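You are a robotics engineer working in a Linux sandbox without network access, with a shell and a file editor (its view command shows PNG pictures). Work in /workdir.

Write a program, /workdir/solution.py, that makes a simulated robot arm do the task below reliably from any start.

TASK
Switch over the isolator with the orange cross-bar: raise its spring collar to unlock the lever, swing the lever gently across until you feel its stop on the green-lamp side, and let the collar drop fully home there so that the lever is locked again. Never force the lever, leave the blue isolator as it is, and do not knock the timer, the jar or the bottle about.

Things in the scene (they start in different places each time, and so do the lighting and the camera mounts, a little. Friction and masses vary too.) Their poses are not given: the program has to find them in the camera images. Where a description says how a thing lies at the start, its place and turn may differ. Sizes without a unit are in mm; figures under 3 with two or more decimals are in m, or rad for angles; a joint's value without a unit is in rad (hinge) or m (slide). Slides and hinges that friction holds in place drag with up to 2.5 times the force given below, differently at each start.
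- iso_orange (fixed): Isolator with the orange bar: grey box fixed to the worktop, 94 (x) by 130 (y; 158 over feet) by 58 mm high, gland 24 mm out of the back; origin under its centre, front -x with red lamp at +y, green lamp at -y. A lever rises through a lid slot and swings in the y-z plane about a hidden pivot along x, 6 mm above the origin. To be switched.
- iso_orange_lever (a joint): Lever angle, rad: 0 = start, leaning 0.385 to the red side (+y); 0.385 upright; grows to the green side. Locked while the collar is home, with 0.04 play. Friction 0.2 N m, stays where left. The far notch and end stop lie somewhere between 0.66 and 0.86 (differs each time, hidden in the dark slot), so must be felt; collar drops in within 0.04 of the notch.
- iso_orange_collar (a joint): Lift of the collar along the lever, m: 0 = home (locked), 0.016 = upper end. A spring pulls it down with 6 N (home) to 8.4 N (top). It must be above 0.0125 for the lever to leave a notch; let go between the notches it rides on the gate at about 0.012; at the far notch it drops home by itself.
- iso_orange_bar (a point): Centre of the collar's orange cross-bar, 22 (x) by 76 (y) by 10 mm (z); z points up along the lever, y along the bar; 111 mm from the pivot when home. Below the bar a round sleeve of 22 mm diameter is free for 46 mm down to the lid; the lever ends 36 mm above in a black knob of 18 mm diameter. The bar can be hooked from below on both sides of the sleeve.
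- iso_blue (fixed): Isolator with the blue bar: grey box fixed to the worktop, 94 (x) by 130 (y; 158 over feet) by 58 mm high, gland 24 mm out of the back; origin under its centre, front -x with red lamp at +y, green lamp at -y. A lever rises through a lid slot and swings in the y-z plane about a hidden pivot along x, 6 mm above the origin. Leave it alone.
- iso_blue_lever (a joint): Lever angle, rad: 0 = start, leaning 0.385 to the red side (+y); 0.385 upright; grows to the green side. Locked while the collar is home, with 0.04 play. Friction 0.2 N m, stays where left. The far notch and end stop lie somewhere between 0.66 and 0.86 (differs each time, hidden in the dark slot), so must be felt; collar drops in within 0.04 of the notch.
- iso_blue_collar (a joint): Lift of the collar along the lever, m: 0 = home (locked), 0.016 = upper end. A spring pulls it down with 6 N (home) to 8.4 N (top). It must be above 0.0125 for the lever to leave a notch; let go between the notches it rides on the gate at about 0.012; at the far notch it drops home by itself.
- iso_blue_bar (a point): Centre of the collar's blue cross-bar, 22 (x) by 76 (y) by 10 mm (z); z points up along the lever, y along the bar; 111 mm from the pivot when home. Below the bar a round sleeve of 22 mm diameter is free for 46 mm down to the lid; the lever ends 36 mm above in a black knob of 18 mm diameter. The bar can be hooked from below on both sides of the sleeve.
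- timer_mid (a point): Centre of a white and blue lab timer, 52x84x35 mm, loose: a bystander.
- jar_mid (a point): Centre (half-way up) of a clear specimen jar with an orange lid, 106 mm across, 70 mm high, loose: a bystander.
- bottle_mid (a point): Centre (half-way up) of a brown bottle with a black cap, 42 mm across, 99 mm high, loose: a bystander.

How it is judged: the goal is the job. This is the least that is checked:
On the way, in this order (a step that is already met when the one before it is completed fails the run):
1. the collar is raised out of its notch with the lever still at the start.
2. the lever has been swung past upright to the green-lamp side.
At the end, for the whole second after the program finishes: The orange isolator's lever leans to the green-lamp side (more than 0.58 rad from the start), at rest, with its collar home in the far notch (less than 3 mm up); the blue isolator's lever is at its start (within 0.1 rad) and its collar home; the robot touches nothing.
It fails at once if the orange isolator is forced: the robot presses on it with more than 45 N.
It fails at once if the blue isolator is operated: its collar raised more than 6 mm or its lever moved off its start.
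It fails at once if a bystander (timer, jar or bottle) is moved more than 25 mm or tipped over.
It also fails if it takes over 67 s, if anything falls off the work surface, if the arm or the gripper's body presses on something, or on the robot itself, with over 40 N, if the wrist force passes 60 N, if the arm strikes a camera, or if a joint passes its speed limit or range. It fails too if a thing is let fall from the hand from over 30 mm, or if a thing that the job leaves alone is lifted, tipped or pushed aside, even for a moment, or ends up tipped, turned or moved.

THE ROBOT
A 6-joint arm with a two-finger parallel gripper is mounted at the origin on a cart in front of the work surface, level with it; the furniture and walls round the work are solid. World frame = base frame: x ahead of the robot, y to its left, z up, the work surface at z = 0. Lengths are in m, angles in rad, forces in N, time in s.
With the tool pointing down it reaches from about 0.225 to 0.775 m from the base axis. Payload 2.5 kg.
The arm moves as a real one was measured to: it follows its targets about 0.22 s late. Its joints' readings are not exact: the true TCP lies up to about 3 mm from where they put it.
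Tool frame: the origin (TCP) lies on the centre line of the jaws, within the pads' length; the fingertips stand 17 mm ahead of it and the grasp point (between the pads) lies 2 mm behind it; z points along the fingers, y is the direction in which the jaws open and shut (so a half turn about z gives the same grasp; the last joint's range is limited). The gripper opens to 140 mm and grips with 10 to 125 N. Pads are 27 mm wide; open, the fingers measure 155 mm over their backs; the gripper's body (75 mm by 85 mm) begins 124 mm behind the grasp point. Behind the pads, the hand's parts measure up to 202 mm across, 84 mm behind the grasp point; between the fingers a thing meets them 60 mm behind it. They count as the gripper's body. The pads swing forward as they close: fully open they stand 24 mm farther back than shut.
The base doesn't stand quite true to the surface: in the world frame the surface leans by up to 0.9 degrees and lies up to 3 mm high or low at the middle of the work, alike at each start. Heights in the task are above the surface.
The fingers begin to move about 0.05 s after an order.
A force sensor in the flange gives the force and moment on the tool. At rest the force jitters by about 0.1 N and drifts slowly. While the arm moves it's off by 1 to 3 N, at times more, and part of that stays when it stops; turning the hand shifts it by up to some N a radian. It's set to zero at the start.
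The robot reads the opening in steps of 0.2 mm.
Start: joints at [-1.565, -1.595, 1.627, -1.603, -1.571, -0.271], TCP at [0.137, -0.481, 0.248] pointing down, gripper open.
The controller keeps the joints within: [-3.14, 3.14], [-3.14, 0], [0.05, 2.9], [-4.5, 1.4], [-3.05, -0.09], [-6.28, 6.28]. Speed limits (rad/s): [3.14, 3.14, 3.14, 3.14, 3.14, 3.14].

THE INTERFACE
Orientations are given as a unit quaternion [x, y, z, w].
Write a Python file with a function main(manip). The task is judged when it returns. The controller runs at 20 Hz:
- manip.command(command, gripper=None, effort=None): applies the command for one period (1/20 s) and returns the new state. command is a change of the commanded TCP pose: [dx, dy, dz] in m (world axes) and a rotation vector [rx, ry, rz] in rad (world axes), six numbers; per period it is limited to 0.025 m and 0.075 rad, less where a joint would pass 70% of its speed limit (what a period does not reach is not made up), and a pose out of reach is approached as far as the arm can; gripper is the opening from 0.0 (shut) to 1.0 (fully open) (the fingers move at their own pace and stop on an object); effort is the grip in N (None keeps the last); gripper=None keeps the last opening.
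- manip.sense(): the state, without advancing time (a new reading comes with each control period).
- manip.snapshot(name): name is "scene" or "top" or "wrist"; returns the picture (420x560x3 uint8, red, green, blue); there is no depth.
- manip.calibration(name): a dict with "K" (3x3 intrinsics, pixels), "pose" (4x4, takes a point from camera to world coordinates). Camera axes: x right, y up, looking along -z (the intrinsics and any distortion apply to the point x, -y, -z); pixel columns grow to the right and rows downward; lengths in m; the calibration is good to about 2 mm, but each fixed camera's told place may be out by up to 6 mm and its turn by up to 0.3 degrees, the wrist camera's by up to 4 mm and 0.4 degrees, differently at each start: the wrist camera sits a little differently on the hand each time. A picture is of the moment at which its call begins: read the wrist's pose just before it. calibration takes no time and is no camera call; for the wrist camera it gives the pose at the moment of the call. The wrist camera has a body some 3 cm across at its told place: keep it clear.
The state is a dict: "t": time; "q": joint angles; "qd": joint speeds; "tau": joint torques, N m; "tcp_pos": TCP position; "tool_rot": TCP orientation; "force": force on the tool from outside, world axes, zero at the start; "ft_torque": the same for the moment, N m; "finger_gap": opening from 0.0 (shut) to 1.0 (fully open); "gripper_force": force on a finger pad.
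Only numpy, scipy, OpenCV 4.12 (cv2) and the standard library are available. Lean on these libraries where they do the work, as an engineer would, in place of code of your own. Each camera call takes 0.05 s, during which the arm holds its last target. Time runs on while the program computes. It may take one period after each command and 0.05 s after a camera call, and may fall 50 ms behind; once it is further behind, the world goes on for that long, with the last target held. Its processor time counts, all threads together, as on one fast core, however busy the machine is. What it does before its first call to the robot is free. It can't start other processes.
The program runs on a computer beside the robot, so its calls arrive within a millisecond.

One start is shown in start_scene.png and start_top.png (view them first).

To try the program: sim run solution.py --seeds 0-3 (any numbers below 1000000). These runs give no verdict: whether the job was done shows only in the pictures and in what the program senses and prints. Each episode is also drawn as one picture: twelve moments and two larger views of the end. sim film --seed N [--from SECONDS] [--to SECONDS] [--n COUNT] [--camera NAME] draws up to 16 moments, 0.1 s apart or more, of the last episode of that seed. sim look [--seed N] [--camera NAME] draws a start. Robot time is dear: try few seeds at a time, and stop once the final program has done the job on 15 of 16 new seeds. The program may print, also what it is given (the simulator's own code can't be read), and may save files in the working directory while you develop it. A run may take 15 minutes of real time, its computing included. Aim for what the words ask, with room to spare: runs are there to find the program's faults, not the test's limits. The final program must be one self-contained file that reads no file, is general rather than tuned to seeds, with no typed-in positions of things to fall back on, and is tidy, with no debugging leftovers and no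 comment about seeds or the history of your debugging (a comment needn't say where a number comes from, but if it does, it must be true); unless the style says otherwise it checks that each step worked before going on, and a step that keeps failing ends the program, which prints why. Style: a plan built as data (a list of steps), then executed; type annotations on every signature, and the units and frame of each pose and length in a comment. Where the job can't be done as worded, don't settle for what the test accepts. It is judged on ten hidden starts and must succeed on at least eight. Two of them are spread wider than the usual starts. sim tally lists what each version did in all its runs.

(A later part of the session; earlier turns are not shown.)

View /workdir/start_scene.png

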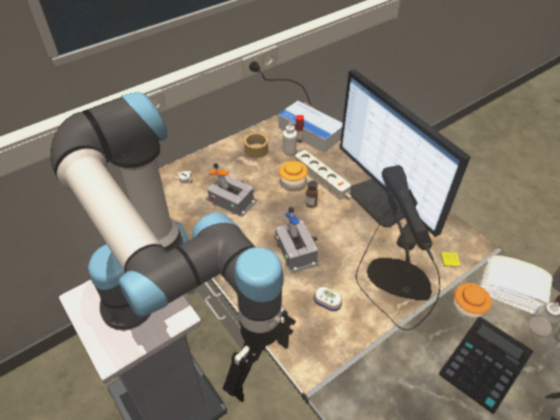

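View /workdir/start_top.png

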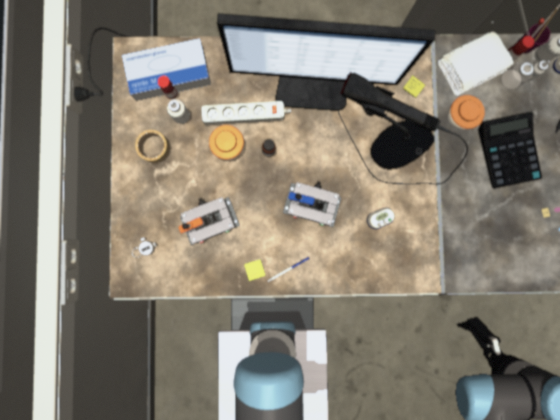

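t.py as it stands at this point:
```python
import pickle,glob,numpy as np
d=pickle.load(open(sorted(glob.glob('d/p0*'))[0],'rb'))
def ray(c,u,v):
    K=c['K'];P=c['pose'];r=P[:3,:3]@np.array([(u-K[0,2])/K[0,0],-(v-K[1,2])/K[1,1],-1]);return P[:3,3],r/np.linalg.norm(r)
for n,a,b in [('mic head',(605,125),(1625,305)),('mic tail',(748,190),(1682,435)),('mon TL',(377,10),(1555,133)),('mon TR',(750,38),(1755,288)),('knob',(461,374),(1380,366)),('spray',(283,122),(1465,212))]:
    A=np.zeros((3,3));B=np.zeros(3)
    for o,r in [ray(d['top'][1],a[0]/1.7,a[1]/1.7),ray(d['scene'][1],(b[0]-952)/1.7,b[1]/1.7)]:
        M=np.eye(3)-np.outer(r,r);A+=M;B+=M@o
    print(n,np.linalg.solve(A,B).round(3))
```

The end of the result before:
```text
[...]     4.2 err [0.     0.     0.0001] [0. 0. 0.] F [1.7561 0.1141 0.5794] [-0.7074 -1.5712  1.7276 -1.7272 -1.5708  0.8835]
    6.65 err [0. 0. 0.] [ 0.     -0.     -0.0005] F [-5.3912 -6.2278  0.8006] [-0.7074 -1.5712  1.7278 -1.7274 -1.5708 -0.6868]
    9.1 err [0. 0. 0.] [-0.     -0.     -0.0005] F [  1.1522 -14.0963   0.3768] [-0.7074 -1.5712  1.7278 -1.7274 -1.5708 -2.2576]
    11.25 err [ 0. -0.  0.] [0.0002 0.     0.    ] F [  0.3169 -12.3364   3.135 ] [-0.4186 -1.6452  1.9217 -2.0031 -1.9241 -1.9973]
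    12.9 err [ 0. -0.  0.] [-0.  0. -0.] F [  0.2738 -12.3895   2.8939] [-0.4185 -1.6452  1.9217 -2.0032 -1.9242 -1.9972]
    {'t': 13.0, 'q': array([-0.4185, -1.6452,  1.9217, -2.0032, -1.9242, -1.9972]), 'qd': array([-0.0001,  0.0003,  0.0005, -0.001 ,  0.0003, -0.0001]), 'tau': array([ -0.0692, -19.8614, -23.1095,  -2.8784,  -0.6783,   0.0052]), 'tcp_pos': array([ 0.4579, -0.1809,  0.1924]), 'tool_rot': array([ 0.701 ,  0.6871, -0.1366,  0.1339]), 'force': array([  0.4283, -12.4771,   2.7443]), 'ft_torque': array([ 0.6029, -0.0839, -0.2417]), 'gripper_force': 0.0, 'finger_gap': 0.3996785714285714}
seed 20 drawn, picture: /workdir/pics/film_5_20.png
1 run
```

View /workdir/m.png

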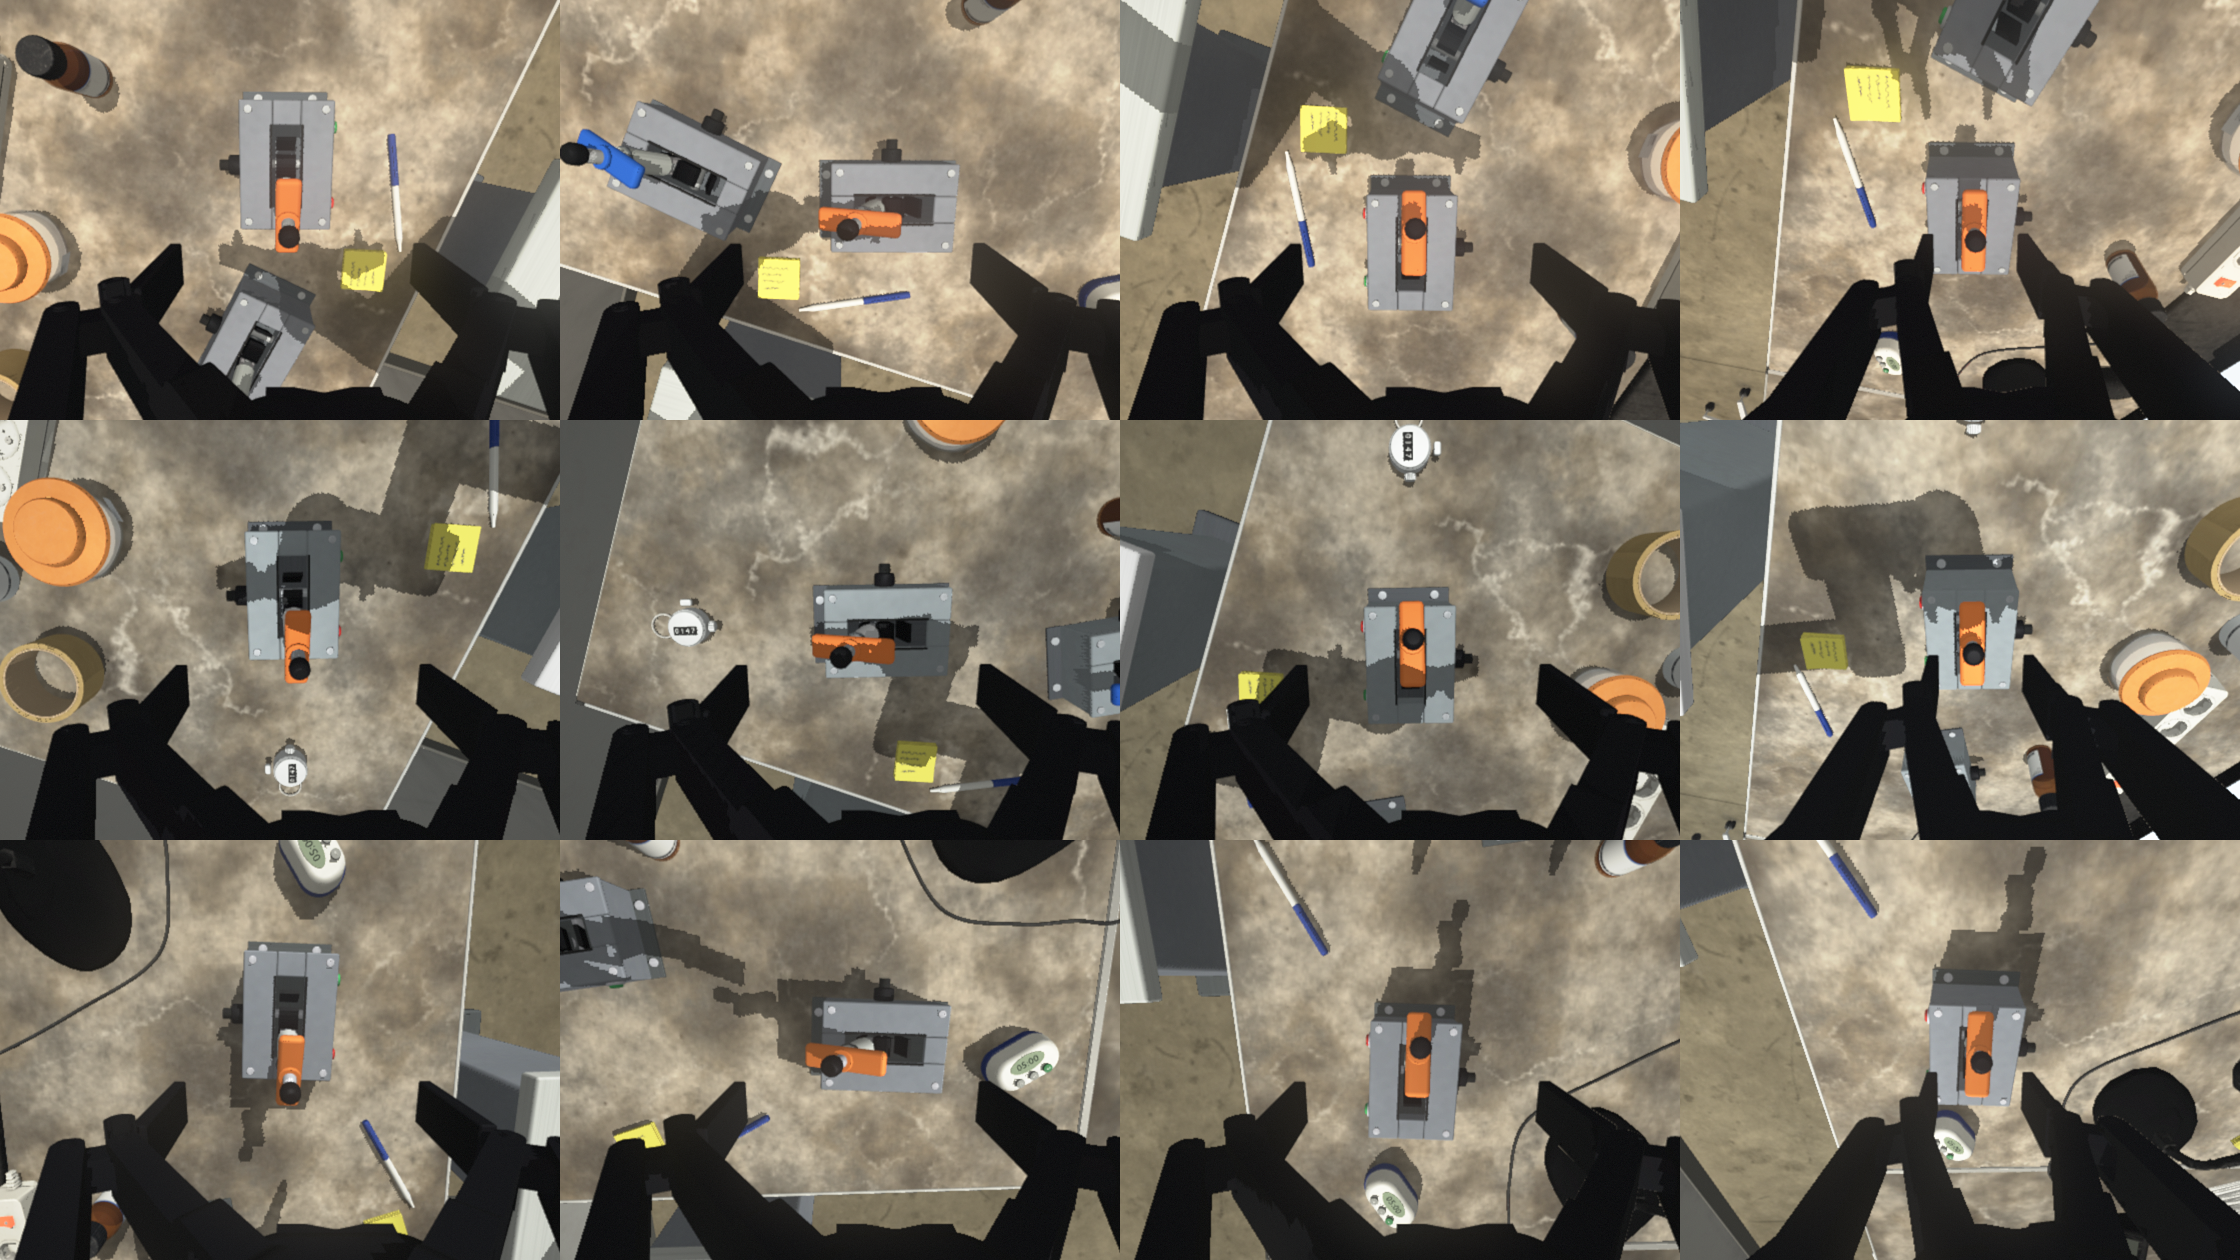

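```bash
cd /workdir; cat > t.py <<'E'
import cv2,numpy as np,glob,pickle
from scipy.spatial.transform import Rotation as R
np.set_printoptions(precision=2,suppress=True,linewidth=200)
rows=[]
for f in sorted(glob.glob('d/p1*')):
    o,l=pickle.load(open(f,'rb'));rows.append(np.hstack([cv2.resize(o[i][1][140:290,220:370],None,fx=3.3,fy=3.3,interpolation=cv2.INTER_CUBIC) for i in (2,3,4,6)]))
    A=np.vstack([np.c_[R.from_quat(s['tool_rot']).as_matrix(),np.eye(3)] for s,_,_ in l]);y=np.concatenate([s['force'] for s,_,_ in l])
    x=np.linalg.lstsq(A,y,rcond=None)[0];r=(y-A@x).reshape(-1,3);print(x,r.std(0));print(r[::8].T)
    print(np.array([l[i][1]-l[i][0]['tcp_pos'] for i in range(62,84)]).T*1000)
cv2.imwrite('m.png',np.vstack(rows)[:,:,::-1])
E
python3 t.py
```

View /workdir/m.png

```text
[ 5.89 -2.15 -3.51 -3.66  5.36 -3.36] [0.45 0.39 0.47]
[[ 0.07 -0.55  0.04  0.61 -0.49  0.11  0.22 -0.82 -0.58  0.79  0.06  0.34 -0.57 -0.05  0.22 -0.7  -0.11  0.65 -0.08 -0.65 -1.02 -0.35 -0.27  0.17 -0.44  0.66 -0.25  0.29  0.61  0.13  0.45  0.23]
 [-0.3   0.07  0.01  0.2  -0.79  0.67  0.19 -0.19 -0.43  0.42  0.34 -0.15 -0.53 -0.55 -0.08  0.57  0.45 -0.24  0.33  0.63  0.21 -0.02  0.04 -0.51 -0.3  -0.27  0.18  0.21  0.1  -0.07 -0.15 -0.06]
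 [-0.16  0.4  -0.21  0.09 -0.35 -0.54 -0.6   0.15  0.25 -0.7   0.02  0.42  0.62  0.24 -0.09  0.27 -0.01 -0.36  0.63  0.19  0.11  0.12  0.28  0.1  -0.27 -0.27 -0.18 -0.14 -0.46 -0.3  -0.25 -0.39]]
[[  1.26   0.78   0.5    0.25   0.1    0.02  -0.02  -0.03  -0.01   0.02   0.04  -0.     0.02   0.02   0.01   0.01   0.01   0.    -0.     0.    -0.    -0.  ]
 [  4.94   3.25   2.11   1.39   0.91   0.6    0.39   0.26   0.16   0.09   0.05   0.04   0.02   0.01   0.01   0.01  -0.     0.     0.    -0.    -0.     0.  ]
 [ -6.81  -9.85 -12.57 -14.73 -15.87 -15.83 -14.46 -11.71  -8.45  -5.82  -3.9   -2.62  -1.69  -1.09  -0.7   -0.46  -0.29  -0.19  -0.12  -0.07  -0.03  -0.02]]
[-8.36 -4.17  1.43 -2.01 -9.22  1.38] [0.43 0.47 0.43]
[[ 0.25 -1.   -0.62  0.49  0.05 -0.73  0.18  0.54 -0.16  0.03 -0.38  0.22  0.13 -0.39  0.    0.36  0.16 -0.11  0.16  0.61 -0.07 -0.02 -0.13  0.18 -0.3   0.41  0.64  0.08  0.24 -0.    0.11 -0.17]
 [ 0.14 -0.34 -0.84  0.73 -0.22  0.29 -0.12  0.7  -0.28  0.44  0.67  0.4  -0.15  0.45  0.26  0.04  0.06 -0.34  0.19  0.09 -0.64 -0.62 -0.25 -0.38 -0.14 -0.38  0.11 -0.25  0.1  -0.13 -0.14 -0.1 ]
 [-0.04 -1.14 -0.64 -0.85 -0.81 -0.52 -0.23  0.51  0.68 -0.91  0.34  0.24  0.08 -0.81  0.08  0.34  0.33  0.39 -0.11  0.49  0.49 -0.05  0.09 -0.3   0.14  0.37  0.32 -0.15 -0.42 -0.57 -0.4  -0.19]]
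[[  1.36   0.85   0.51   0.32   0.14   0.04  -0.01  -0.02  -0.     0.03   0.04   0.     0.03   0.03   0.02   0.01   0.01   0.01   0.    -0.     0.     0.  ]
 [  8.23   5.4    3.5    2.26   1.45   0.92   0.58   0.37   0.24   0.15   0.11   0.07   0.05   0.03   0.02   0.01   0.01   0.01   0.     0.     0.     0.  ]
 [ -6.83  -9.87 -12.69 -14.71 -15.87 -15.83 -14.46 -11.7   -8.44  -5.81  -3.88  -2.61  -1.68  -1.09  -0.7   -0.45  -0.29  -0.18  -0.11  -0.08  -0.03  -0.02]]
[-7.01 -0.41 -2.28  1.38 -6.71 -1.74] [0.46 0.38 0.36]
[[ 0.19 -1.6  -0.84  1.01 -0.5   0.08 -0.62  0.51  0.28  0.63 -0.25  0.52 -0.27 -0.33 -0.11  0.43  0.23 -0.44  0.59  0.34  0.14  0.19  0.33  0.1   0.08  0.43  0.32 -0.49 -0.4  -0.47 -0.33 -0.44]
 [-0.26 -0.52 -0.35  0.11 -0.28 -0.11 -0.03  0.53  0.42 -0.36 -0.14  0.04 -0.03 -0.39  0.16 -0.06 -0.16 -0.25  0.45  0.43  0.07 -0.33 -0.49 -0.02 -0.51 -0.48  0.73 -0.21 -0.19 -0.03 -0.08 -0.13]
 [-0.49 -0.88 -0.19 -0.17  0.28 -0.04 -0.37  0.39  0.78  0.04  0.07 -0.36  0.18  0.   -0.15  0.29  0.35  0.63  0.38 -0.51  0.1  -0.17 -0.06 -0.    0.35 -0.46 -0.25 -0.21 -0.3  -0.1  -0.05 -0.24]]
[[  1.53   0.97   0.62   0.35   0.18   0.08   0.02   0.     0.01   0.03   0.04   0.     0.02   0.02   0.01   0.01   0.01   0.01   0.    -0.    -0.     0.  ]
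 [  1.4    0.94   0.62   0.45   0.32   0.24   0.17   0.12   0.07   0.02  -0.     0.02  -0.01  -0.01  -0.01  -0.01  -0.    -0.    -0.    -0.    -0.01   0.  ]
 [ -6.78  -9.84 -12.58 -14.74 -15.88 -15.83 -14.47 -11.7   -8.45  -5.81  -3.88  -2.61  -1.68  -1.08  -0.7   -0.45  -0.29  -0.18  -0.12  -0.07  -0.03  -0.02]]
```

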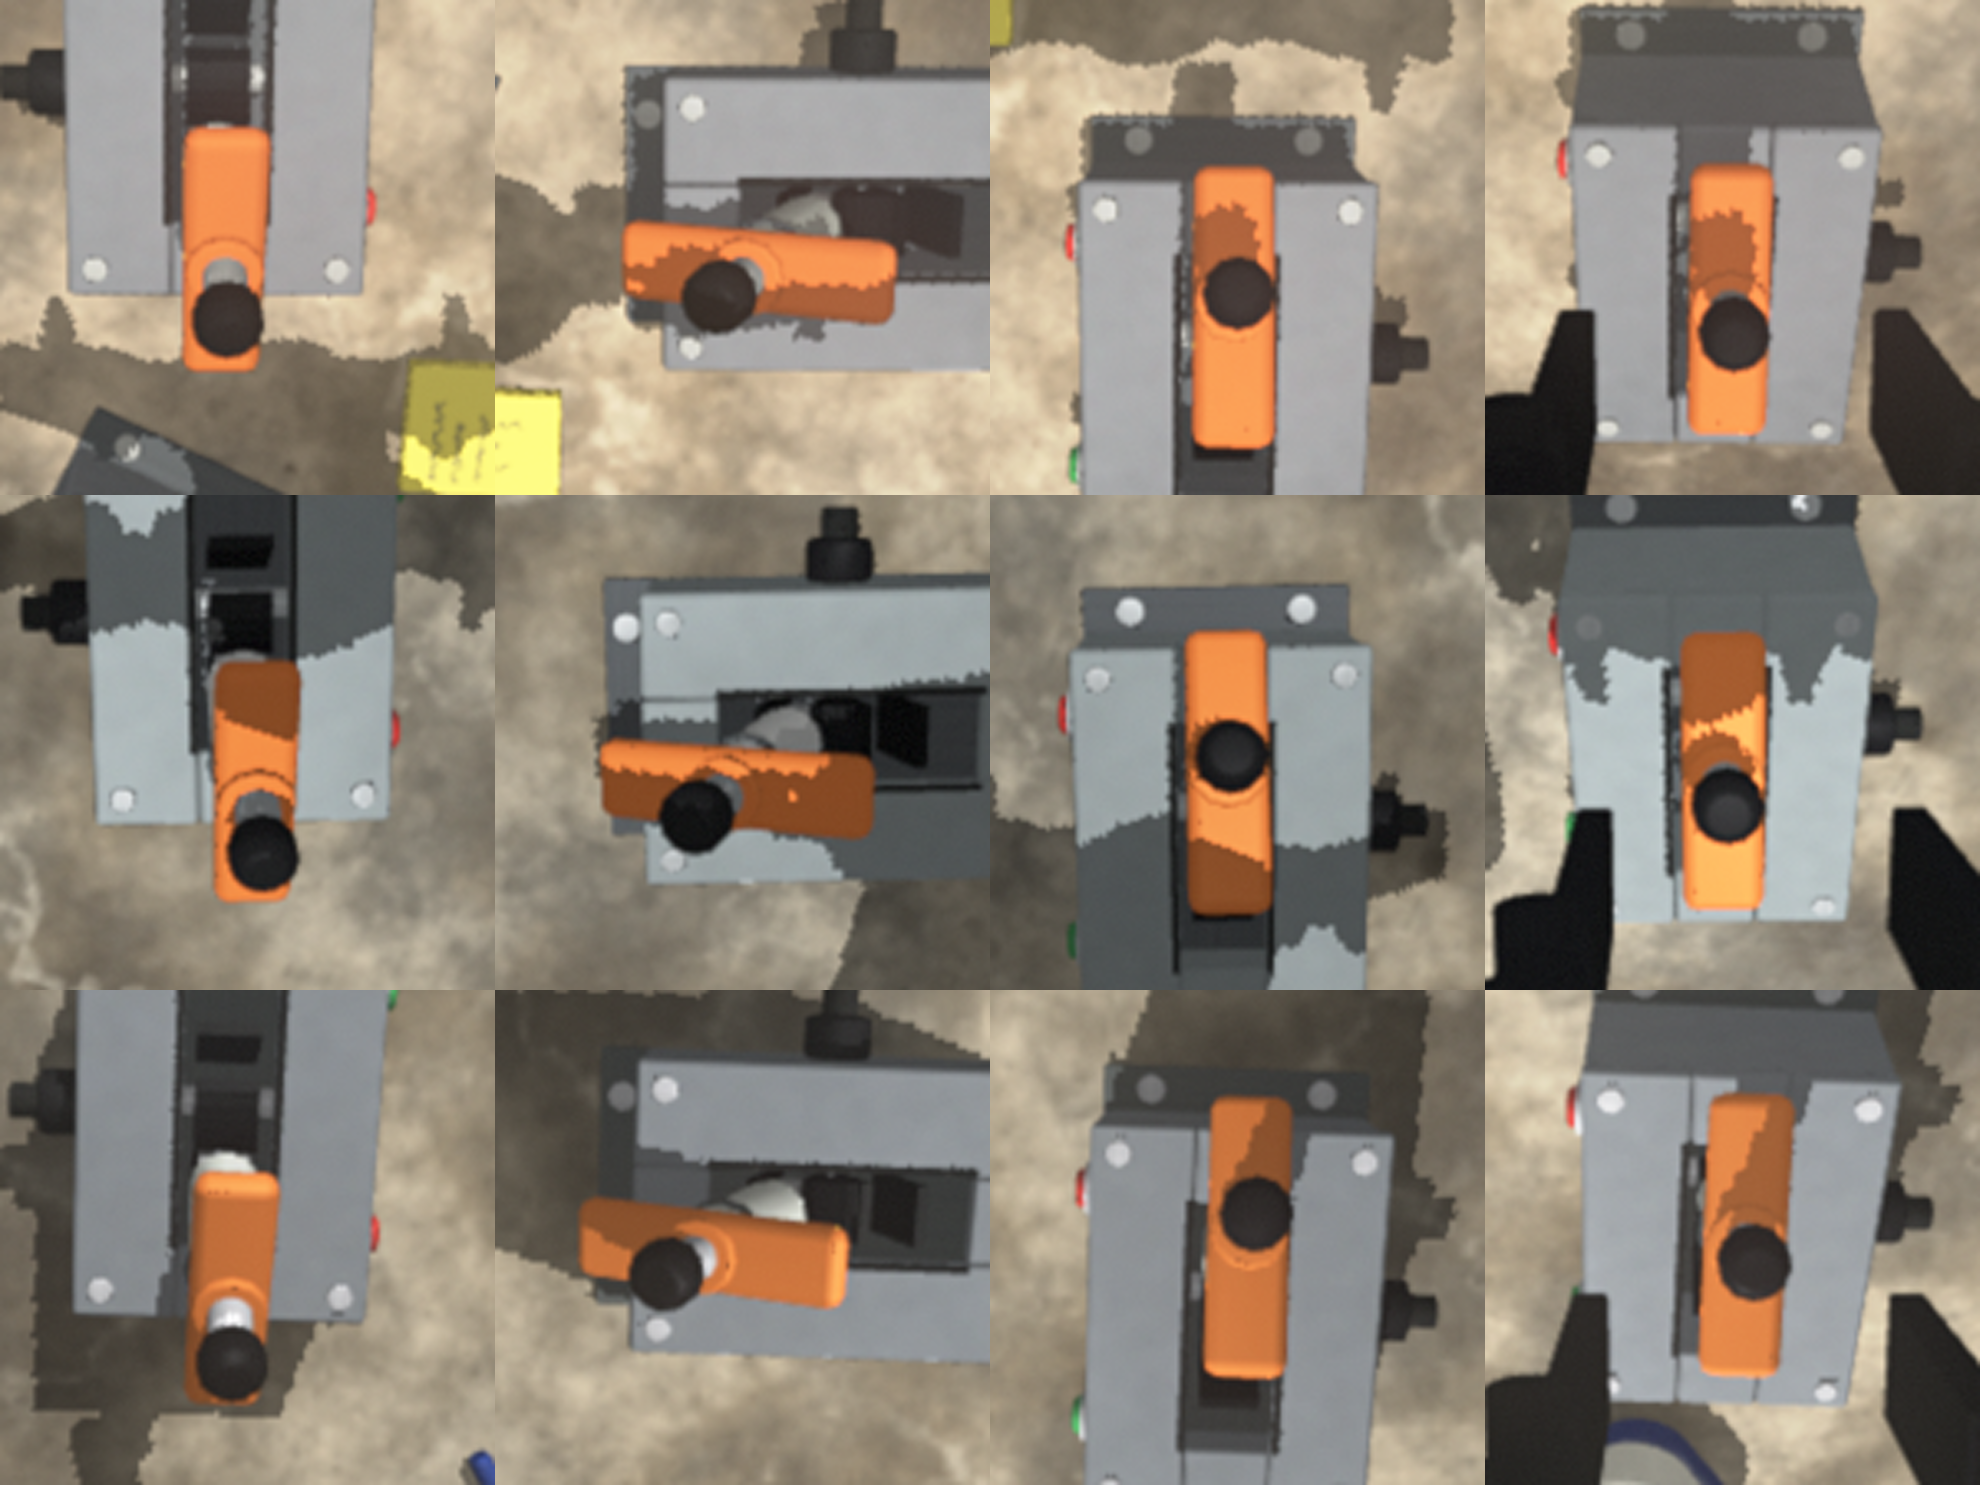

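```bash
cd /workdir; cat > solution.py <<'E'
"""Switch over the isolator with the orange cross-bar.

The bar is found in the top camera and measured with the wrist camera. The jaws
pinch it across its width, raise the collar, follow the lever's arc until its stop
is felt, and lower the collar into the far notch.

Units are m, rad, N and s unless stated. Frames:
  world  the robot's base frame.
  box    origin on the lever's pivot, x along the pivot, +y to the red lamp, z up.
  lever  the box frame turned about x so that z runs up the lever; -y is the way
         to the green side.
"""
from __future__ import annotations

import itertools
from dataclasses import dataclass, field, replace
from functools import partial
from typing import Any, Callable

import cv2
import numpy as np
from scipy.optimize import least_squares
from scipy.spatial.transform import Rotation, Slerp

Array = np.ndarray
PERIOD = 0.05                                # s, one control period

# The isolator.
PIVOT_HEIGHT = 0.006                         # m above the work surface
UPRIGHT = 0.385                              # rad, lever angle when vertical
BAR_RADIUS = 0.111                           # m, pivot to bar centre, collar home
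BAR_SIZE = np.array([0.022, 0.076, 0.010])   # m, lever frame
BAR_ROUNDING = 0.003                         # m, radius of the bar's edges
COLLAR_TRAVEL = 0.016                        # m along the lever
STOP_RANGE = (0.66, 0.86)                    # rad, where the far stop can lie

# The hand.
JAW_SPAN = 0.140                             # m, fully open
APPROACH_GAP = 0.060                         # m between the pads
GRIP_FORCE = 18.0                            # N
GRIP_RADIUS = BAR_RADIUS + 0.002             # m, pivot to TCP, collar home
STANDOFF = 0.085                             # m up the lever: fingertips clear the knob
VIEW_HEIGHT = 0.20                           # m, world z of the TCP for pictures
TRAVEL_HEIGHT = 0.27                         # m, world z of the TCP between places
TOOL_IN_LEVER = Rotation.from_euler("xz", [np.pi, np.pi / 2])  # camera on the red side

# Motion and touch.
FREE_SPEED = 0.25                            # m/s, mean
FREE_TURN_RATE = 0.9                         # rad/s, mean
SWING_RATE = 0.13                            # rad/s of the lever, before the stop's range
FEEL_RATE = 0.035                            # rad/s of the lever, within it
SLIDE_SPEED = 0.008                          # m/s along the lever, far from an end
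FEEL_SPEED = 0.002                           # m/s along the lever, near an end
YIELD_GAIN = 0.00015                         # m/s per N of unwanted load
HOLD_PULL = (5.5, 11.5)                      # N, pull on a collar that hangs in the jaws
TOUCH_FORCE = 4.0                            # N, rise that marks an end of travel
MAX_FORCE = 28.0                             # N, net load at which a step is given up
ATTEMPTS = 2                                 # tries for each stage of the plan


class StepFailed(Exception):
    """A step did not do what it should; the message says why."""


@dataclass(frozen=True)
class Pose:
    """A TCP pose."""
    position: Array                          # m, world
    rotation: Rotation                       # tool to world


@dataclass(frozen=True)
class Isolator:
    """Where the isolator stands and how it is set."""
    pivot: Array                             # m, world
    yaw: float                               # rad, box frame about world z
    angle: float = 0.0                       # rad, lever from its start
    lift: float = 0.0                        # m, collar above home

    def lever_frame(self, angle: float) -> Rotation:
        """Lever frame to world, with the lever at `angle` (rad)."""
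        return Rotation.from_euler("xz", [angle - UPRIGHT, self.yaw])

    def bar_centre(self) -> Array:
        """Centre of the bar (m, world)."""
        return self.pivot + self.lever_frame(self.angle).apply([0, 0, BAR_RADIUS + self.lift])

    def tool_pose(self, angle: float, lift: float, side: float = 0.0) -> Pose:
        """The grip on the bar at `angle` (rad); `lift`, `side`: m along lever z, x."""
        frame = self.lever_frame(angle)
        return Pose(self.pivot + frame.apply([side, 0, GRIP_RADIUS + lift]), frame * TOOL_IN_LEVER)


# ---------------------------------------------------------------- vision

@dataclass(frozen=True)
class View:
    """One picture and the camera that took it."""
    image: Array                             # RGB
    intrinsics: Array                        # 3x3, pixels
    pose: Array                              # 4x4, camera to world, m

    def project(self, points: Array, mount: Array) -> Array:
        """Pixels of `points` (m, world); `mount` is the camera's shift (m) and turn (rad) in its own frame."""
        local = (points - self.pose[:3, 3]) @ self.pose[:3, :3] - mount[:3]
        local = Rotation.from_rotvec(mount[3:]).apply(local, inverse=True) * [1, -1, -1]
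        return (local / local[:, 2:]) @ self.intrinsics[:2].T

    def to_plane(self, pixels: Array, height: float) -> Array:
        """Points (m, world) where the rays of `pixels` meet the plane z = `height` (m)."""
        rays = np.c_[pixels, np.ones(len(pixels))] @ np.linalg.inv(self.intrinsics).T
        rays = (rays * [1, -1, -1]) @ self.pose[:3, :3].T
        return self.pose[:3, 3] + rays * (height - self.pose[2, 3]) / rays[:, 2:]


def orange_outlines(image: Array, min_saturation: int, bridge: int) -> list[Array]:
    """Outlines (pixels) of the orange patches, joined over gaps of `bridge` pixels."""
    mask = cv2.inRange(cv2.cvtColor(image, cv2.COLOR_RGB2HSV), (5, min_saturation, 60), (22, 255, 255))
    mask = cv2.morphologyEx(mask, cv2.MORPH_OPEN, np.ones((3, 3), np.uint8))
    mask = cv2.morphologyEx(mask, cv2.MORPH_CLOSE, cv2.getStructuringElement(cv2.MORPH_ELLIPSE, (bridge, bridge)))
    contours, _ = cv2.findContours(mask, cv2.RETR_EXTERNAL, cv2.CHAIN_APPROX_NONE)
    return [contour[:, 0].astype(float) for contour in contours]


def spot_bar(view: View) -> Isolator:
    """Rough pose of the isolator, from the most bar-shaped orange patch seen from above."""
    height = PIVOT_HEIGHT + BAR_RADIUS * np.cos(UPRIGHT)     # m, world z of the bar
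    candidates = []
    for saturation in (110, 125, 140, 155):
        for outline in orange_outlines(view.image, saturation, 11):
            flat = view.to_plane(outline, height)[:, :2].astype(np.float32)
            centre, (length, width), degrees = cv2.minAreaRect(flat)
            if length < width:
                length, width, degrees = width, length, degrees + 90
            misfit = abs(length - BAR_SIZE[1] * np.cos(UPRIGHT)) + 2 * abs(width - BAR_SIZE[0])
            candidates.append((misfit, centre, np.radians(degrees % 180 - 90)))
    if not candidates or min(candidates)[0] > 0.025:
        raise StepFailed("the top camera shows no orange bar")
    _, centre, yaw = min(candidates)
    return isolator_under(np.array([*centre, height]), yaw)


def isolator_under(bar: Array, yaw: float) -> Isolator:
    """The isolator turned by `yaw` (rad) whose bar, at its start, is at `bar` (m, world)."""
    return Isolator(bar - Isolator(np.zeros(3), yaw).bar_centre(), yaw)


def bar_outline(view: View, expected: Array) -> Array:
    """Points (pixels) on the convex outline of the bar lying near `expected` (m, world)."""
    reach, zoom = 80, 3                      # half size of the crop (pixels), and its enlargement
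    centre = view.project(expected[None], np.zeros(6))[0]
    crop = cv2.getRectSubPix(view.image, (2 * reach + 1, 2 * reach + 1), tuple(centre))
    crop = cv2.resize(crop, None, fx=zoom, fy=zoom, interpolation=cv2.INTER_LINEAR)
    patches = [(outline + 0.5) / zoom - 0.5 - reach for outline in orange_outlines(crop, 125, 3)]
    patches = [p for p in patches
               if cv2.contourArea(p.astype(np.float32)) > 60 and np.abs(p).max() < reach - 2]
    if not patches:
        raise StepFailed("the wrist camera shows no orange bar")
    points = np.vstack(patches) + centre
    return points[hull_distance(points, points) > -1.0][::3]


def hull_distance(points: Array, cloud: Array) -> Array:
    """How far (pixels) each of `points` lies outside the convex hull of `cloud`; negative inside."""
    hull = cloud[cv2.convexHull(cloud.astype(np.float32), returnPoints=False)[:, 0]]
    edges = np.roll(hull, -1, axis=0) - hull
    normals = edges[:, ::-1] * [1, -1] / np.linalg.norm(edges, axis=1, keepdims=True)
    return (points @ normals.T - (hull * normals).sum(axis=1)).max(axis=1)


def bar_surface() -> Array:
    """Points (m, lever frame, about the bar's centre) on the bar's rounded corners."""
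    octant = np.array([p for p in itertools.product(range(3), repeat=3) if max(p) == 2], float)
    octant *= BAR_ROUNDING / np.linalg.norm(octant, axis=1, keepdims=True)
    corner = BAR_SIZE / 2 - BAR_ROUNDING + octant
    return np.vstack([corner * signs for signs in itertools.product((-1, 1), repeat=3)])


BAR_SURFACE = bar_surface()


def outline_errors(isolator: Isolator, mount: Array, views: list[View], outlines: list[Array]) -> Array:
    """Distances (pixels) of the outlines seen from those that `isolator` would show."""
    surface = isolator.bar_centre() + isolator.lever_frame(isolator.angle).apply(BAR_SURFACE)
    return np.concatenate([hull_distance(outline, view.project(surface, mount))
                           for view, outline in zip(views, outlines)])


def fit_isolator(rough: Isolator, views: list[View]) -> tuple[Isolator, Array, float]:
    """The isolator at its start, the wrist camera's mounting error (m, rad) and the misfit (pixels)."""
    outlines = [bar_outline(view, rough.bar_centre()) for view in views]
    spread = np.array([0.002] * 3 + [0.004] * 3)             # m and rad, likely mounting error

    def errors(x: Array) -> Array:
        fringe = x[10]                                       # pixels by which colour spills over an edge
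        seen = outline_errors(isolator_under(x[:3], x[3]), x[4:10], views, outlines) - fringe
        return np.r_[seen, x[4:10] / spread]

    # The bar may lean either way along its length; the outlines tell which.
    starts = [np.r_[rough.bar_centre(), rough.yaw + turn, np.zeros(7)] for turn in (0, np.pi)]
    scale = np.r_[[0.002] * 3, 0.02, spread, 1.0]
    best = min((least_squares(errors, x, x_scale=scale, loss="soft_l1", max_nfev=15, ftol=1e-4)
                for x in starts), key=lambda fit: fit.cost)
    return isolator_under(best.x[:3], best.x[3]), best.x[4:10], float(np.abs(best.fun).mean())


def fit_setting(guess: Isolator, mount: Array, views: list[View]) -> tuple[Isolator, float]:
    """The isolator with its lever angle and collar lift as seen, and the misfit (pixels)."""
    outlines = [bar_outline(view, guess.bar_centre()) for view in views]

    def errors(x: Array) -> Array:
        pivot = guess.pivot + guess.lever_frame(x[0]).apply([x[2], 0, 0])
        return outline_errors(Isolator(pivot, guess.yaw, x[0], x[1]), mount, views, outlines) - x[3]

    fit = least_squares(errors, [guess.angle, guess.lift, 0, 0], x_scale=[0.02, 0.002, 0.002, 1],
                        loss="soft_l1", max_nfev=20, ftol=1e-4)
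    return replace(guess, angle=fit.x[0], lift=fit.x[1]), float(np.abs(fit.fun).mean())


# ---------------------------------------------------------------- the arm

class Arm:
    """Pose commands, pictures and a force reading freed of the sensor's bias."""

    def __init__(self, manip: Any) -> None:
        self.manip = manip
        self.state = manip.sense()
        self.target = self.pose()
        self.free_readings: list[tuple[Array, Array]] = []   # (tool to world, force in N, world)
        self.tool_bias = np.zeros(3)                         # N, tool frame
        self.world_bias = np.zeros(3)                        # N, world

    def pose(self) -> Pose:
        """The TCP pose that the joints report."""
        return Pose(np.array(self.state["tcp_pos"]), Rotation.from_quat(self.state["tool_rot"]))

    def gap(self) -> float:
        """The opening between the pads (m)."""
        return self.state["finger_gap"] * JAW_SPAN

    def force(self) -> Array:
        """Outside force on the tool (N, world)."""
        return self.state["force"] - self.pose().rotation.apply(self.tool_bias) - self.world_bias

    def picture(self, camera: str) -> View:
        """A picture from `camera`, with its calibration."""
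        calibration = self.manip.calibration(camera)
        return View(self.manip.snapshot(camera), np.array(calibration["K"]), np.array(calibration["pose"]))

    def step(self, target: Pose, gap: float | None = None) -> None:
        """Command `target`, and the opening `gap` (m), for one period."""
        change = np.r_[target.position - self.target.position,
                       (target.rotation * self.target.rotation.inv()).as_rotvec()]
        self.state = self.manip.command(change, None if gap is None else gap / JAW_SPAN, GRIP_FORCE)
        self.target = target

    def wait(self, seconds: float, gap: float | None = None) -> None:
        """Hold the target."""
        for _ in range(round(seconds / PERIOD)):
            self.step(self.target, gap)

    def move(self, goal: Pose, speed: float = FREE_SPEED, gap: float | None = None,
             settle: bool = True, max_force: float = MAX_FORCE) -> None:
        """Go straight to `goal` through free space at a mean `speed` (m/s); give up above `max_force` (N)."""
        start = self.target
        turn = Slerp([0, 1], Rotation.concatenate([start.rotation, goal.rotation]))
        seconds = max(np.linalg.norm(goal.position - start.position) / speed,
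                      (goal.rotation * start.rotation.inv()).magnitude() / FREE_TURN_RATE, 0.4)
        for u in np.linspace(0, 1, int(seconds / PERIOD) + 2)[1:]:
            share = u * u * (3 - 2 * u)
            self.step(Pose(start.position + share * (goal.position - start.position), turn(share)), gap)
            if np.linalg.norm(self.force()) > max_force:
                self.step(self.pose())
                raise StepFailed("the hand met something on its way")
            self.free_readings.append((self.pose().rotation.as_matrix(), np.array(self.state["force"])))
        if settle:
            self.wait(0.7)
            if np.linalg.norm(self.pose().position - goal.position) > 0.003:
                self.target = self.pose()
                raise StepFailed("the arm did not reach its target")

    def zero_force(self) -> None:
        """With the hand free and still: fit the bias that turns with it, and null the rest."""
        design = np.vstack([np.c_[rotation, np.eye(3)] for rotation, _ in self.free_readings])
        forces = np.concatenate([force for _, force in self.free_readings])
        self.tool_bias = np.linalg.lstsq(design, forces, rcond=1e-3)[0][:3]
        rest = []
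        for _ in range(5):
            self.wait(PERIOD)
            rest.append(self.force())
        self.world_bias = self.world_bias + np.mean(rest, axis=0)


@dataclass
class Job:
    """What the steps share."""
    arm: Arm
    isolator: Isolator | None = None
    mount: Array = field(default_factory=lambda: np.zeros(6))   # wrist camera's error: m, rad
    angle: float = 0.0                       # rad, commanded lever angle of the grip
    lift: float = 0.0                        # m, commanded place of the grip along lever z
    side: float = 0.0                        # m, commanded place of the grip along lever x
    top: float = COLLAR_TRAVEL               # m, lift at which the collar's upper end was felt

    def load(self) -> Array:
        """Force (N) that the hand puts on the bar: along the pivot, to the green side, up the lever."""
        return self.isolator.lever_frame(self.angle).apply(-self.arm.force(), inverse=True) * [1, -1, 1]

    def reached(self) -> tuple[float, float]:
        """The lever angle (rad) and lift (m) that the lagging hand has come to."""
        _, y, z = self.isolator.lever_frame(UPRIGHT).apply(
            self.arm.pose().position - self.isolator.pivot, inverse=True)
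        return UPRIGHT + float(np.arctan2(-y, z)), float(np.hypot(y, z)) - GRIP_RADIUS

    def guide(self, rate: float = 0.0, speed: float = 0.0, gap: float | None = None) -> Array:
        """Swing at `rate` (rad/s) and rise at `speed` (m/s) for one period, yielding sideways; returns the load."""
        self.angle += rate * PERIOD
        self.lift += speed * PERIOD
        self.side -= YIELD_GAIN * self.load()[0] * PERIOD
        self.arm.step(self.isolator.tool_pose(self.angle, self.lift, self.side), gap)
        load = self.load()
        if np.linalg.norm(load) > MAX_FORCE:
            raise StepFailed(f"the isolator resists with {np.linalg.norm(load):.0f} N")
        return load

    def hold(self, seconds: float, gap: float | None = None) -> Array:
        """Stay put, yielding sideways; returns the load (N) at the end."""
        loads = [self.guide(gap=gap) for _ in range(round(seconds / PERIOD))]
        return np.mean(loads[-3:], axis=0)


# ---------------------------------------------------------------- steps

def pointing_down(position: Array, yaw: float) -> Pose:
    """The tool upright at `position` (m, world) with its x axis at `yaw` (rad, world)."""
    return Pose(position, Rotation.from_euler("xz", [np.pi, yaw]))


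def find_bar(job: Job) -> None:
    """Pick out the orange bar in the top camera."""
    job.isolator = spot_bar(job.arm.picture("top"))


def travel_to_bar(job: Job) -> None:
    """Carry the hand over the things on the desk to above the bar."""
    above = np.r_[job.isolator.bar_centre()[:2], TRAVEL_HEIGHT]
    here = job.arm.target.position
    # Bow the path away from the base, to stay well within the arm's reach.
    midway = (here[:2] + above[:2]) / 2
    midway *= (np.linalg.norm(here[:2]) + np.linalg.norm(above[:2])) / 2 / np.linalg.norm(midway)
    job.arm.move(Pose(np.r_[midway, TRAVEL_HEIGHT], job.arm.target.rotation), settle=False)
    job.arm.move(pointing_down(above, job.isolator.yaw - np.pi / 2), settle=False)


def measure_isolator(job: Job) -> None:
    """Fit the isolator to wrist pictures from three sides, which also shows the camera's mounting error."""
    rough = job.isolator
    views = []
    for turn in (-np.pi / 2, 0, np.pi / 2):
        job.arm.move(pointing_down(np.r_[rough.bar_centre()[:2], VIEW_HEIGHT], rough.yaw + turn))
        views.append(job.arm.picture("wrist"))
    isolator, job.mount, misfit = fit_isolator(rough, views)
    if misfit > 0.8 or abs(isolator.pivot[2] - PIVOT_HEIGHT) > 0.015:
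        raise StepFailed(f"what the wrist camera sees does not match the bar ({misfit:.1f} pixels off)")
    job.isolator = isolator


def learn_force_bias(job: Job) -> None:
    """Tilt the hand in the air as the swing will, to learn how that shifts the force reading."""
    job.arm.move(job.isolator.tool_pose(STOP_RANGE[0], STANDOFF), gap=APPROACH_GAP, settle=False)


def reach_round_bar(job: Job) -> None:
    """Slide the open jaws down the lever until the bar is between the pads."""
    job.angle, job.lift, job.side = job.isolator.angle, job.isolator.lift, 0.0
    job.arm.move(job.isolator.tool_pose(job.angle, STANDOFF), gap=APPROACH_GAP)
    job.arm.zero_force()
    job.arm.move(job.isolator.tool_pose(job.angle, job.lift), speed=0.05, max_force=10.0)
    job.arm.zero_force()


def grip_bar(job: Job) -> None:
    """Close the jaws slowly, letting the hand centre itself on the bar."""
    job.hold(0.5, gap=BAR_SIZE[0] + 0.010)
    for gap in np.linspace(BAR_SIZE[0] + 0.010, BAR_SIZE[0] - 0.004, 20):
        job.guide(gap=gap)
    job.hold(0.7, gap=0.0)
    if abs(job.arm.gap() - BAR_SIZE[0]) > 0.004:
        raise StepFailed(f"the jaws closed to {job.arm.gap() * 1000:.0f} mm, which is not the bar")


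def raise_collar(job: Job) -> None:
    """Pull the collar up until its upper end is felt, then ease just off it."""
    pulls = []
    while job.lift < COLLAR_TRAVEL - 0.004:
        pulls.append(job.guide(speed=SLIDE_SPEED)[2])
    spring = job.hold(0.3)[2]
    if spring < 3.0:
        raise StepFailed("the collar's spring is not felt")
    while job.guide(speed=FEEL_SPEED)[2] < spring + TOUCH_FORCE:
        if job.lift > COLLAR_TRAVEL + 0.008:
            raise StepFailed("the collar's upper end is not felt")
    job.top = job.reached()[1]
    job.lift = job.top - 0.0015
    job.hold(0.4)


def swing_to_stop(job: Job) -> None:
    """Follow the arc with the collar held up, slowly at the last, until the stop is felt."""
    def swing(rate: float) -> float:
        pull = job.load()[2]
        return job.guide(rate, YIELD_GAIN * (np.clip(pull, *HOLD_PULL) - pull))[1]

    pushes = []
    while job.angle < STOP_RANGE[0] - 0.06:
        pushes.append(swing(min(SWING_RATE, 0.01 * (len(pushes) + 1))))
        if pushes[-1] > 14.0:
            raise StepFailed(f"the lever is blocked at {job.angle:.2f} rad")
    drag = np.median(pushes[-20:])
    while swing(FEEL_RATE) < drag + TOUCH_FORCE + 1:
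        if job.angle > STOP_RANGE[1] + 0.10:
            raise StepFailed("the lever's stop is not felt")
    job.angle = job.reached()[0]
    while job.hold(0.25)[1] > drag + 1:
        job.angle -= 0.003
    job.isolator = replace(job.isolator, angle=job.angle)


def lower_collar(job: Job) -> None:
    """Let the collar down in the jaws until its seat takes the spring's pull."""
    raised = job.lift
    while job.guide(speed=-(SLIDE_SPEED if raised - job.lift < 0.010 else FEEL_SPEED * 1.5))[2] > 0.0:
        if raised - job.lift > COLLAR_TRAVEL + 0.008:
            raise StepFailed("the collar's seat is not felt")
    job.lift = job.reached()[1]
    job.hold(0.2)
    if raised - job.lift < 0.009:
        raise StepFailed("the collar stopped short of its seat")


def let_go(job: Job) -> None:
    """Open the jaws and draw the hand back up the lever."""
    job.arm.step(job.arm.pose())
    job.arm.wait(0.8, gap=APPROACH_GAP)
    job.arm.move(job.isolator.tool_pose(job.angle, STANDOFF, job.side), speed=0.08)


def check_locked(job: Job) -> None:
    """See from two sides that the lever is over and the collar home."""
    views = [job.arm.picture("wrist")]
    job.arm.move(pointing_down(np.r_[job.isolator.bar_centre()[:2], VIEW_HEIGHT], job.isolator.yaw + np.pi / 2), gap=JAW_SPAN)
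    views.append(job.arm.picture("wrist"))
    job.isolator, misfit = fit_setting(job.isolator, job.mount, views)
    print(f"lever at {job.isolator.angle:.3f} rad, collar {job.isolator.lift * 1000:.1f} mm up, {misfit:.2f}")


def main(manip: Any) -> None:
    job = Job(Arm(manip))
    for step in [find_bar, travel_to_bar, measure_isolator, learn_force_bias, reach_round_bar, grip_bar,
                 raise_collar, swing_to_stop, lower_collar, let_go, check_locked]:
        step(job)
E
cat > t.py <<'E'
import cv2,numpy as np,glob,pickle,time
from solution import *
np.set_printoptions(precision=2,suppress=True,linewidth=200)
rows=[]
for f in sorted(glob.glob('d/p1*')):
    o,l=pickle.load(open(f,'rb'))
    V=[View(im,c['K'],c['pose']) for _,im,c,_ in o]
    r=spot_bar(V[0]);print('rough',r.pivot*1000,np.degrees(r.yaw))
    for idx in [(2,3,4),(2,4),(2,3,4,6)]:
        t=time.process_time();i,m,e=fit_isolator(r,[V[k] for k in idx]);print(idx,i.pivot*1000,np.degrees(i.yaw).round(2),m*1000,e,time.process_time()-t)
    i,m,e=fit_isolator(r,V[2:5])
    s,e=fit_setting(replace(i,angle=.05,lift=.008),m,[V[6]]);print(s.angle,s.lift,e)
    row=[]
    for k in (2,3,4,6):
        im=cv2.resize(V[k].image[140:290,220:370],None,fx=3,fy=3)
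        for p in bar_outline(V[k],r.bar_centre()): cv2.circle(im,tuple(((p-[220,140]+.5)*3-.5).round().astype(int)),1,(0,0,255),-1)
        p=V[k].project(i.bar_centre()+i.lever_frame(0).apply(BAR_SURFACE),m)
        cv2.polylines(im,[cv2.convexHull(((p-[220,140]+.5)*3-.5).round().astype(np.int32))],True,(0,255,0));row.append(im)
    rows.append(np.hstack(row))
cv2.imwrite('m.png',np.vstack(rows)[:,:,::-1])
E
python3 t.py
```

View /workdir/m.png

```text
rough [463.3  -35.27   6.  ] 19.431161880493168
(2, 3, 4) [468.16 -40.23   9.99] 20.43 [ 3.26 -0.06 -0.01  3.75 -2.31  0.07] 0.31768315869387764 0.1750556889999999
(2, 4) [467.99 -40.29  12.14] 20.3 [ 4.    1.28  0.25 -1.34 -0.05  0.61] 0.2376005524251973 0.16535705500000009
(2, 3, 4, 6) [468.17 -40.29   6.17] 20.34 [ 2.52  0.87 -0.62  3.67 -4.21  0.42] 0.34198339238706593 0.2347390359999999
0.011971701157254969 -0.009929423074748037 0.24410203482801285
rough [484.9  158.99   6.  ] 22.016145706176758
(2, 3, 4) [482.37 161.68  10.59] 23.17 [ 0.09  1.03  0.21  2.67 -1.8  -0.29] 0.3500549882373795 0.1960068549999998
(2, 4) [482.23 161.72  10.65] 23.09 [ 0.29  1.9   0.32  0.48 -1.2  -0.08] 0.3225627078354508 0.1587762030000004
(2, 3, 4, 6) [482.26 161.61   6.48] 23.05 [-0.45  1.88 -0.35  3.09 -2.99  0.1 ] 0.39033582820350726 0.24347310799999988
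0.014768212656114981 -0.011738829950860917 0.3045484121583464
rough [ 456.43 -256.35    6.  ] -1.1476058959960938
(2, 3, 4) [ 458.72 -248.24    7.74] -3.41 [ 0.91  0.35  0.08 -0.71 -1.31 -0.01] 0.3192777603908431 0.1551498630000001
(2, 4) [ 458.49 -248.14    9.29] -3.65 [ 1.35  2.6   0.38 -8.29 -0.17  0.41] 0.26611263649319705 0.1277605529999999
(2, 3, 4, 6) [ 458.74 -248.17    3.39] -3.43 [ 0.45  1.12 -2.21  0.05 -2.42 -0.22] 0.31974064208719305 0.17895948399999995
-0.0066074331862210674 -0.004021339956829941 0.2960267228425162
```

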